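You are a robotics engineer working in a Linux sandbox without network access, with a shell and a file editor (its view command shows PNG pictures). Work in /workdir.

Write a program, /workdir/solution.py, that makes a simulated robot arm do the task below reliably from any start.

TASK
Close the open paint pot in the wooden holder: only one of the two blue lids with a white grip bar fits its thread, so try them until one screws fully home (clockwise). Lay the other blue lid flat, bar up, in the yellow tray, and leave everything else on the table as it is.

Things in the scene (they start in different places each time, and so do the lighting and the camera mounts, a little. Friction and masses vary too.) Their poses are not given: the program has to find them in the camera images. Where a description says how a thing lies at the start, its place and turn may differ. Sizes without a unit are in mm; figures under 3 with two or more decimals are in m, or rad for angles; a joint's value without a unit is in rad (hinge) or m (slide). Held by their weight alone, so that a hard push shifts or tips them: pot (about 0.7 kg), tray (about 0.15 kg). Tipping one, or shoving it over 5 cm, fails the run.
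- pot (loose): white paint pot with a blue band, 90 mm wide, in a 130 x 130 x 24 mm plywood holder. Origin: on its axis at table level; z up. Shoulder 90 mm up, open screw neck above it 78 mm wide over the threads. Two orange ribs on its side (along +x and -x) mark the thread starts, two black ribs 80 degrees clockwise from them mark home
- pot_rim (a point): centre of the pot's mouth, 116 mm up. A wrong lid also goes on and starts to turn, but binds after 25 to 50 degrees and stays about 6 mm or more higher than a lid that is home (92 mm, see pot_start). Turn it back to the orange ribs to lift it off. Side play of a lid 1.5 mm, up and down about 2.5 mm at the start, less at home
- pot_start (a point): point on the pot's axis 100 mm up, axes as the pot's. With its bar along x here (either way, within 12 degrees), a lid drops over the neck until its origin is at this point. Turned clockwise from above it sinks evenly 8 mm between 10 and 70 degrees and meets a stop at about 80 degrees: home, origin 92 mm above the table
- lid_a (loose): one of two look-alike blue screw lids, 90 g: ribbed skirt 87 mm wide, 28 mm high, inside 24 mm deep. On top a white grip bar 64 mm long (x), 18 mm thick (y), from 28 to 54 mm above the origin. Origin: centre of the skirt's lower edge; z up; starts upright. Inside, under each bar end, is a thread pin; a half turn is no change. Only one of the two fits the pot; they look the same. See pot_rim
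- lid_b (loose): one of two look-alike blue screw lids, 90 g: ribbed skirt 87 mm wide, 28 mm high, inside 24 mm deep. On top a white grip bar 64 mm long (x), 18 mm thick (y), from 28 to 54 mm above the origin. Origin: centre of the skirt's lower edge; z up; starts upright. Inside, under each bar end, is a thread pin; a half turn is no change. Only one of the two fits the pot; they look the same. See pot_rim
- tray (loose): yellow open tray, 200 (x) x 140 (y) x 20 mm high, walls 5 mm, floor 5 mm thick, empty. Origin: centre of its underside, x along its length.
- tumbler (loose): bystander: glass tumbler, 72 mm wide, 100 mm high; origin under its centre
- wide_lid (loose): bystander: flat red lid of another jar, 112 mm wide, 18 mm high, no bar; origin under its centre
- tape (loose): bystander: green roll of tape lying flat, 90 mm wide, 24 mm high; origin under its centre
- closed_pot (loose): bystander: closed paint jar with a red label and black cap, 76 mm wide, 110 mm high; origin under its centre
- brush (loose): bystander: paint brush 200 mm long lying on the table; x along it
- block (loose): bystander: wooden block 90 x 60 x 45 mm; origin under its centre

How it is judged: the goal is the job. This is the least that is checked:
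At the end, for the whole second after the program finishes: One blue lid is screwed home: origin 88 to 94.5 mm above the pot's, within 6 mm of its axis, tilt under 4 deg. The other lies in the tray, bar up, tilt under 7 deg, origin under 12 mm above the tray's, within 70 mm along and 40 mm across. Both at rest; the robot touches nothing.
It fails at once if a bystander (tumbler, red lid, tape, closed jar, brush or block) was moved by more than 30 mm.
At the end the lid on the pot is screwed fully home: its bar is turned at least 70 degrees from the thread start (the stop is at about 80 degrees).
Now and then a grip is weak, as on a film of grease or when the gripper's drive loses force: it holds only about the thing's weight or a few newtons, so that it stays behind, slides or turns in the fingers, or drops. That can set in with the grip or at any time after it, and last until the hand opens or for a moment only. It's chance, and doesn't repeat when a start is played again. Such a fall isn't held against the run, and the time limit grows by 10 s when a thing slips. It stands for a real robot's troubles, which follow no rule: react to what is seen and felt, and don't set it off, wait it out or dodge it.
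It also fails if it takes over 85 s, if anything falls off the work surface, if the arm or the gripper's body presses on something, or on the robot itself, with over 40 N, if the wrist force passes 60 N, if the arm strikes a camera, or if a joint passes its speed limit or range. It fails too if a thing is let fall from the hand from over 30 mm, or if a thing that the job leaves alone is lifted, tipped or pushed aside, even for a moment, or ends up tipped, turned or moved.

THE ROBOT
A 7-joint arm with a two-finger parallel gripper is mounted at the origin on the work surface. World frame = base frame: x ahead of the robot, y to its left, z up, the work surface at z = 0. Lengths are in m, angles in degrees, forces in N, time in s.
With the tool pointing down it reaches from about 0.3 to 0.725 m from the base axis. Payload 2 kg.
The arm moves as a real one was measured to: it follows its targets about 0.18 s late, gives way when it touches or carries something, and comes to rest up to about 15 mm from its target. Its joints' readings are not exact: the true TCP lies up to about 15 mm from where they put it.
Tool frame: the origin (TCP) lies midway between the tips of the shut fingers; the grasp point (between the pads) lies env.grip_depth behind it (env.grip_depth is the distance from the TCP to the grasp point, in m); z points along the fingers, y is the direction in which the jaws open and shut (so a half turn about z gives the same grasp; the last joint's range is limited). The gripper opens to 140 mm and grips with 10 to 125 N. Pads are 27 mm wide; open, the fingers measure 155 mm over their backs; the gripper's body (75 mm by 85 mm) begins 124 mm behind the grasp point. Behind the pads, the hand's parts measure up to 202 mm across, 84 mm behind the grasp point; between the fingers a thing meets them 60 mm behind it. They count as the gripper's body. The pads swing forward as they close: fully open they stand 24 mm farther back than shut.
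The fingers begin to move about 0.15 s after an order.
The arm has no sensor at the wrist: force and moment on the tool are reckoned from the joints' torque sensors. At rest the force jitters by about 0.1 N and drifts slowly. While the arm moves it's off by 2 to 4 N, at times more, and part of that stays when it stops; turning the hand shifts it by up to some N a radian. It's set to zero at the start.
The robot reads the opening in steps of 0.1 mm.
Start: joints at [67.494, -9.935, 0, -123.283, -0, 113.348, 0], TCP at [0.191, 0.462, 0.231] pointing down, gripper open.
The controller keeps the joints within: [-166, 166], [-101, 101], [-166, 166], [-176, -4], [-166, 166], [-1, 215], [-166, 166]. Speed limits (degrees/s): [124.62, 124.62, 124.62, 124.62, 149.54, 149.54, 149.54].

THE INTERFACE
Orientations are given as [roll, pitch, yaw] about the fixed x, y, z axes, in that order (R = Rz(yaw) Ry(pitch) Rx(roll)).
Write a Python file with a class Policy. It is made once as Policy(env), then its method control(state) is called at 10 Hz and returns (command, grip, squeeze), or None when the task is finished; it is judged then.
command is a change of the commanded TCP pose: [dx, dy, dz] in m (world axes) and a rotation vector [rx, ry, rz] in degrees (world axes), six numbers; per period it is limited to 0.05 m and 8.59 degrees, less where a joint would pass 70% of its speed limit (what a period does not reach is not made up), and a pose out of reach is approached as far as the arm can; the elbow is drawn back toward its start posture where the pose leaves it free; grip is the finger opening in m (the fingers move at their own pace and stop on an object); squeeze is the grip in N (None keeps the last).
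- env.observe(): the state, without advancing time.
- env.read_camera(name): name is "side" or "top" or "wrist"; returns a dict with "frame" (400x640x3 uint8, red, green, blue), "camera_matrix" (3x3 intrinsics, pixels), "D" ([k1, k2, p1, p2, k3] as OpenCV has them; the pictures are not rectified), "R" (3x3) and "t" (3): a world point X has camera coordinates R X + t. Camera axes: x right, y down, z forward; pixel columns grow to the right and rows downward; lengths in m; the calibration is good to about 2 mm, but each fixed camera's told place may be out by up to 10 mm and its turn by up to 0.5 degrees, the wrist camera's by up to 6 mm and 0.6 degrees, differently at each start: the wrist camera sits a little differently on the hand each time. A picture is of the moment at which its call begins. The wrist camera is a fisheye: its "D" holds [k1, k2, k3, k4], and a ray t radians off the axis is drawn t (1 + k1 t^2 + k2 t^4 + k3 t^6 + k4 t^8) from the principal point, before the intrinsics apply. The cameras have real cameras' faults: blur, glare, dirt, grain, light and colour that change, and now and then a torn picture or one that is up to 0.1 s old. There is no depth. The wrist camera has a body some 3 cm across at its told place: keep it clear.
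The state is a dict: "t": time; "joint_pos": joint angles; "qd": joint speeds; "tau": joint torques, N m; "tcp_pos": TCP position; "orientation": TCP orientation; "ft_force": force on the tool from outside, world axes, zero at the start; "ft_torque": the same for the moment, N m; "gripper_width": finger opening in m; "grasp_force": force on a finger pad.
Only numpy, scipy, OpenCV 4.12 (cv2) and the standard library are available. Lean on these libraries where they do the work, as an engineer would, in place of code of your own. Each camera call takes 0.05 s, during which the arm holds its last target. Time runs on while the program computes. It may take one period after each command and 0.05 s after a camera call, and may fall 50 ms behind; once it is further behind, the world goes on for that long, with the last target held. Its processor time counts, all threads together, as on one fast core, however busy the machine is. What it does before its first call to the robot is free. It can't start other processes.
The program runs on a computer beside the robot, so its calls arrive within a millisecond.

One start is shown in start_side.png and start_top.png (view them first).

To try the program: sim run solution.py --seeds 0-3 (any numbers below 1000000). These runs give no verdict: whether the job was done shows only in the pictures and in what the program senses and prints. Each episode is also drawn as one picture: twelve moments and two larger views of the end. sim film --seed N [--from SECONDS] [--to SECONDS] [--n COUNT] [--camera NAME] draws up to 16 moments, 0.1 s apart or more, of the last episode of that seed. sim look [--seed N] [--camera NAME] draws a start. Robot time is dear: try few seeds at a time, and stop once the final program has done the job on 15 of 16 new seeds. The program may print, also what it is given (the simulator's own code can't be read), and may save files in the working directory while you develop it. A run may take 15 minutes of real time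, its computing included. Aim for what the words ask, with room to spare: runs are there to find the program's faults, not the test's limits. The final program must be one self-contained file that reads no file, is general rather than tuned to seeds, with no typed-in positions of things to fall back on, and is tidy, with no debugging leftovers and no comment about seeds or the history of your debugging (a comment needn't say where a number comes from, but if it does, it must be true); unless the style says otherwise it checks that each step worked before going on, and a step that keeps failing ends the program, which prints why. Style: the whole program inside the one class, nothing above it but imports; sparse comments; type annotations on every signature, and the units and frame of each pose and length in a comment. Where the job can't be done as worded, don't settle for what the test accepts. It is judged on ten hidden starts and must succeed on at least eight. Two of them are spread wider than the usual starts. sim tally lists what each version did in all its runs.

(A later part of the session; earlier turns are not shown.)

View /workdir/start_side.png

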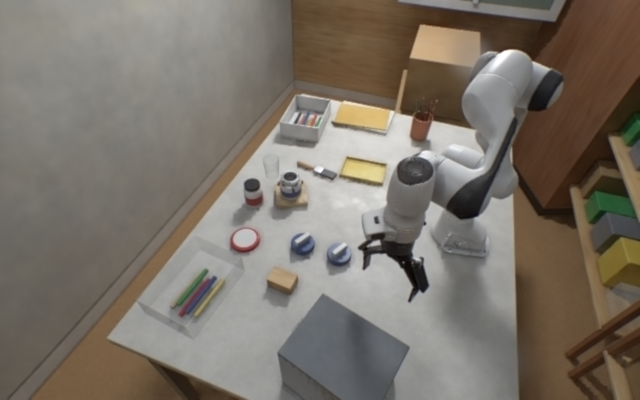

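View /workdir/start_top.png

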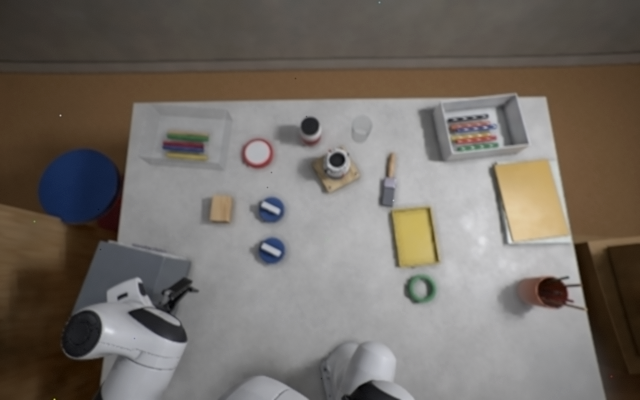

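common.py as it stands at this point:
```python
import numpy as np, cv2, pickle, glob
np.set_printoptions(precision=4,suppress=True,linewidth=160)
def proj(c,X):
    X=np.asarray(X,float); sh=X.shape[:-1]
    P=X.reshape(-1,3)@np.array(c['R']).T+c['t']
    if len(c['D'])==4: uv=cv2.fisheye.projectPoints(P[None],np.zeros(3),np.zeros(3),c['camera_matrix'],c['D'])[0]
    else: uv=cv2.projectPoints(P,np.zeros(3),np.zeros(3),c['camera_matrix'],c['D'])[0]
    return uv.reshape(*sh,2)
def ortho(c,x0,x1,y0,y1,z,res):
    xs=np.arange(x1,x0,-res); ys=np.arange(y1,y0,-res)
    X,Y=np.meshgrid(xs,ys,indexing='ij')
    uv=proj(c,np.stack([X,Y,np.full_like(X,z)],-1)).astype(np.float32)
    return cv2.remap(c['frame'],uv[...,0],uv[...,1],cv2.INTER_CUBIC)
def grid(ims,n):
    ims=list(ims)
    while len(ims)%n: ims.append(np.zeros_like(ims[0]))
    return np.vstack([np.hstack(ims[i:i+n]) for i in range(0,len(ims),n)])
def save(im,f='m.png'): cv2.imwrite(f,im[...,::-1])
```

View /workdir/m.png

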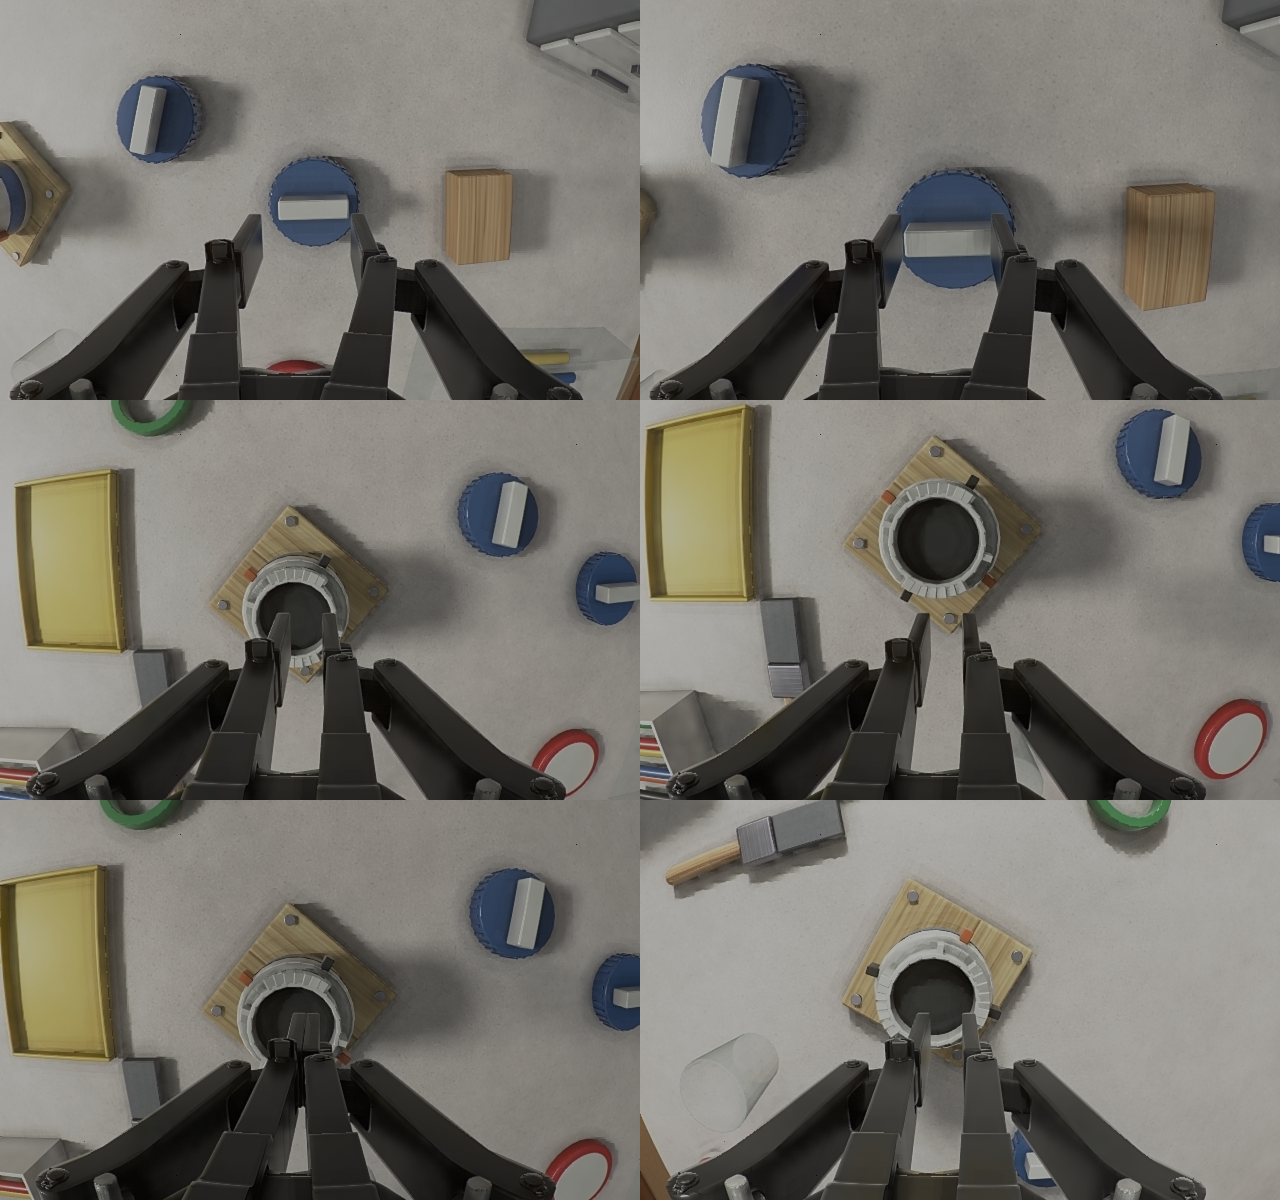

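```bash
cd /workdir; cat > v2.py <<'E'
from common import *
from scipy.spatial.transform import Rotation as Ro
log,pics=pickle.load(open('d/p1.pkl','rb'))
for n,st,c in pics:
    R=Ro.from_euler('xyz',st['orientation'],degrees=True).as_matrix()
    print(n,R.T@(-c['R'].T@c['t']-st['tcp_pos']),Ro.from_matrix(c['R']@R).as_euler('xyz',degrees=True))
P={p[0]:p[2] for p in pics}
def z(n,x,y,w=110): return cv2.resize(P[n]['frame'][y-w:y+w,x-w:x+w],None,fx=4,fy=4,interpolation=cv2.INTER_CUBIC)
save(grid([z('potoff',300,135),z('pot80',295,185),z('lid.09',315,230),z('lid.09',115,120)],2))
print(np.array([l[0]['tau'][6] for l in log[::3]]).round(2))
E
python3 v2.py
```

View /workdir/m.png

```text
start [-0.0716 -0.0075 -0.2235] [  0.0492 -12.5526  90.0043]
lid.2 [-0.0716 -0.0075 -0.2235] [  0.0489 -12.5537  90.0034]
lid.09 [-0.0716 -0.0075 -0.2235] [  0.0491 -12.5533  90.0052]
pot.2 [-0.0716 -0.0075 -0.2235] [  0.0489 -12.5534  90.0032]
potoff [-0.0716 -0.0075 -0.2235] [  0.049  -12.5534  90.0047]
pot.17 [-0.0716 -0.0075 -0.2235] [  0.0496 -12.5546  90.0039]
pot80 [-0.0716 -0.0075 -0.2235] [  0.0493 -12.5537  90.0042]
pot0 [-0.0716 -0.0075 -0.2235] [  0.0496 -12.5549  90.0042]
[ 0.12  0.5   0.51  0.42  0.36  0.42  0.3   0.21  0.39  0.36  0.32  0.37  0.32  0.4   0.43  0.42  0.37  0.49  0.36  0.38  0.5  -0.44 -0.73 -0.72 -0.79 -0.71
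 -0.78 -0.74 -0.73 -0.71 -0.74 -0.64 -0.76 -0.76 -0.72 -0.63 -0.69 -0.7  -0.64 -0.68 -0.65 -0.61 -0.7  -0.63 -0.73 -0.6  -0.67 -0.74 -0.7  -0.6  -0.67 -0.52
 -0.56 -0.44 -0.46 -0.34 -0.37 -0.29 -0.37 -0.63 -0.51 -0.5  -0.45 -0.37 -0.28 -0.35 -0.37 -0.4  -0.24  0.68  0.56  0.46  0.45  0.27  0.2   0.33  0.37  0.31]
```

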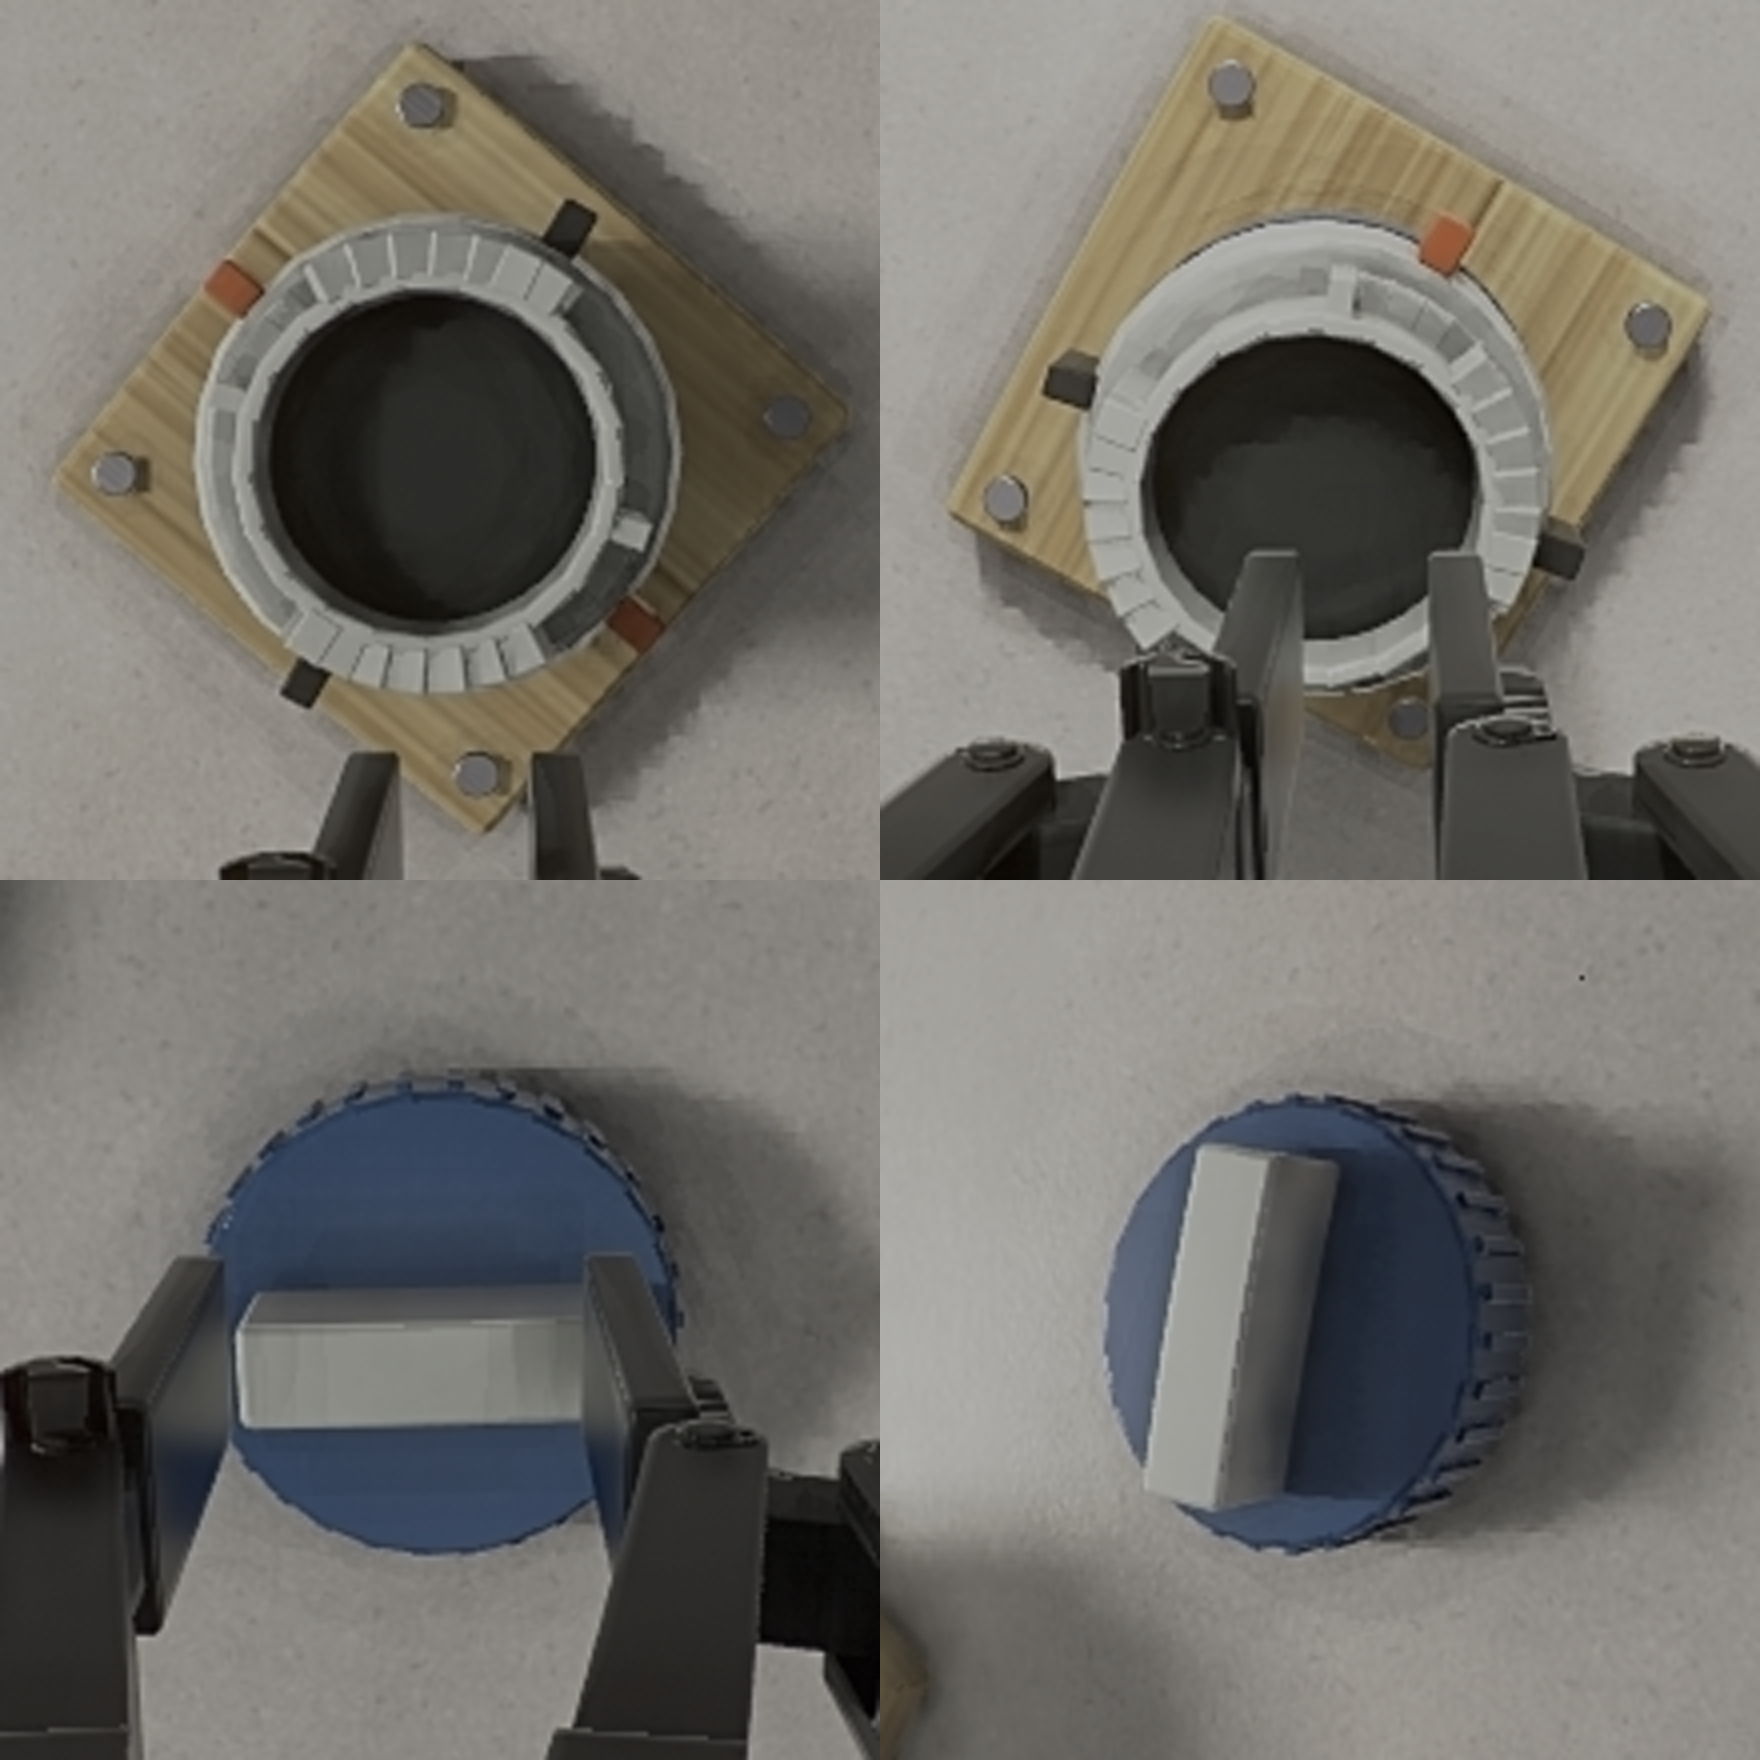

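```bash
cd /workdir; cat > v3.py <<'E'
from common import *
from scipy.spatial.transform import Rotation as Ro
ims=[]
for f in sorted(glob.glob('d/s0_*')):
    d=pickle.load(open(f,'rb')); c=d['wrist'][0]; st=d['st']
    R=Ro.from_euler('xyz',st['orientation'],degrees=True).as_matrix()
    print(R.T@(-c['R'].T@c['t']-st['tcp_pos']),Ro.from_matrix(c['R']@R).as_euler('xyz',degrees=True),c['camera_matrix'][0,0],c['D'][0])
    im=c['frame'].copy()
    for sy in (-1,1):
        u=proj(c,st['tcp_pos']+R@np.array([-.0135,sy*.07,-.024])); cv2.circle(im,tuple(np.round(u).astype(int)),1,(255,0,0),-1)
    ims.append(cv2.resize(np.hstack([im[200:320,110:210],im[200:320,410:510]]),None,fx=2,fy=2))
save(grid(ims,4))
E
python3 v3.py
```

View /workdir/m.png

```text
[-0.0716 -0.0075 -0.2235] [  0.0491 -12.5543  90.0043] 419.3 -0.012
[-0.0716 -0.0075 -0.2235] [  0.0492 -12.5532  90.0028] 419.3 -0.012
[-0.0716 -0.0075 -0.2235] [  0.0497 -12.5535  90.0028] 419.3 -0.012
[-0.0716 -0.0075 -0.2235] [  0.0495 -12.5539  90.0036] 419.3 -0.012
[-0.0716 -0.0075 -0.2235] [  0.0499 -12.5537  90.0043] 419.3 -0.012
[-0.0716 -0.0075 -0.2235] [  0.0498 -12.5546  90.0027] 419.3 -0.012
[-0.0716 -0.0075 -0.2235] [  0.0488 -12.5529  90.0039] 419.3 -0.012
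[-0.0716 -0.0075 -0.2235] [  0.0497 -12.5526  90.005 ] 419.3 -0.012
[-0.0716 -0.0075 -0.2235] [  0.0495 -12.5552  90.0041] 419.3 -0.012
[-0.0716 -0.0075 -0.2235] [  0.0491 -12.552   90.0023] 419.3 -0.012
[-0.0716 -0.0075 -0.2235] [  0.0497 -12.5542  90.0038] 419.3 -0.012
[-0.0716 -0.0075 -0.2235] [  0.0495 -12.5539  90.0047] 419.3 -0.012
[-0.0716 -0.0075 -0.2235] [  0.0497 -12.5543  90.0034] 419.3 -0.012
[-0.0716 -0.0075 -0.2235] [  0.0495 -12.5535  90.0033] 419.3 -0.012
[-0.0716 -0.0075 -0.2235] [  0.0492 -12.5533  90.0046] 419.3 -0.012
[-0.0716 -0.0075 -0.2235] [  0.0503 -12.5539  90.006 ] 419.3 -0.012
[-0.0716 -0.0075 -0.2235] [  0.0496 -12.5543  90.0036] 419.3 -0.012
[-0.0716 -0.0075 -0.2235] [  0.0493 -12.5521  90.0042] 419.3 -0.012
[-0.0716 -0.0075 -0.2235] [  0.049  -12.554   90.0037] 419.3 -0.012
[-0.0716 -0.0075 -0.2235] [  0.0493 -12.5536  90.0046] 419.3 -0.012
```

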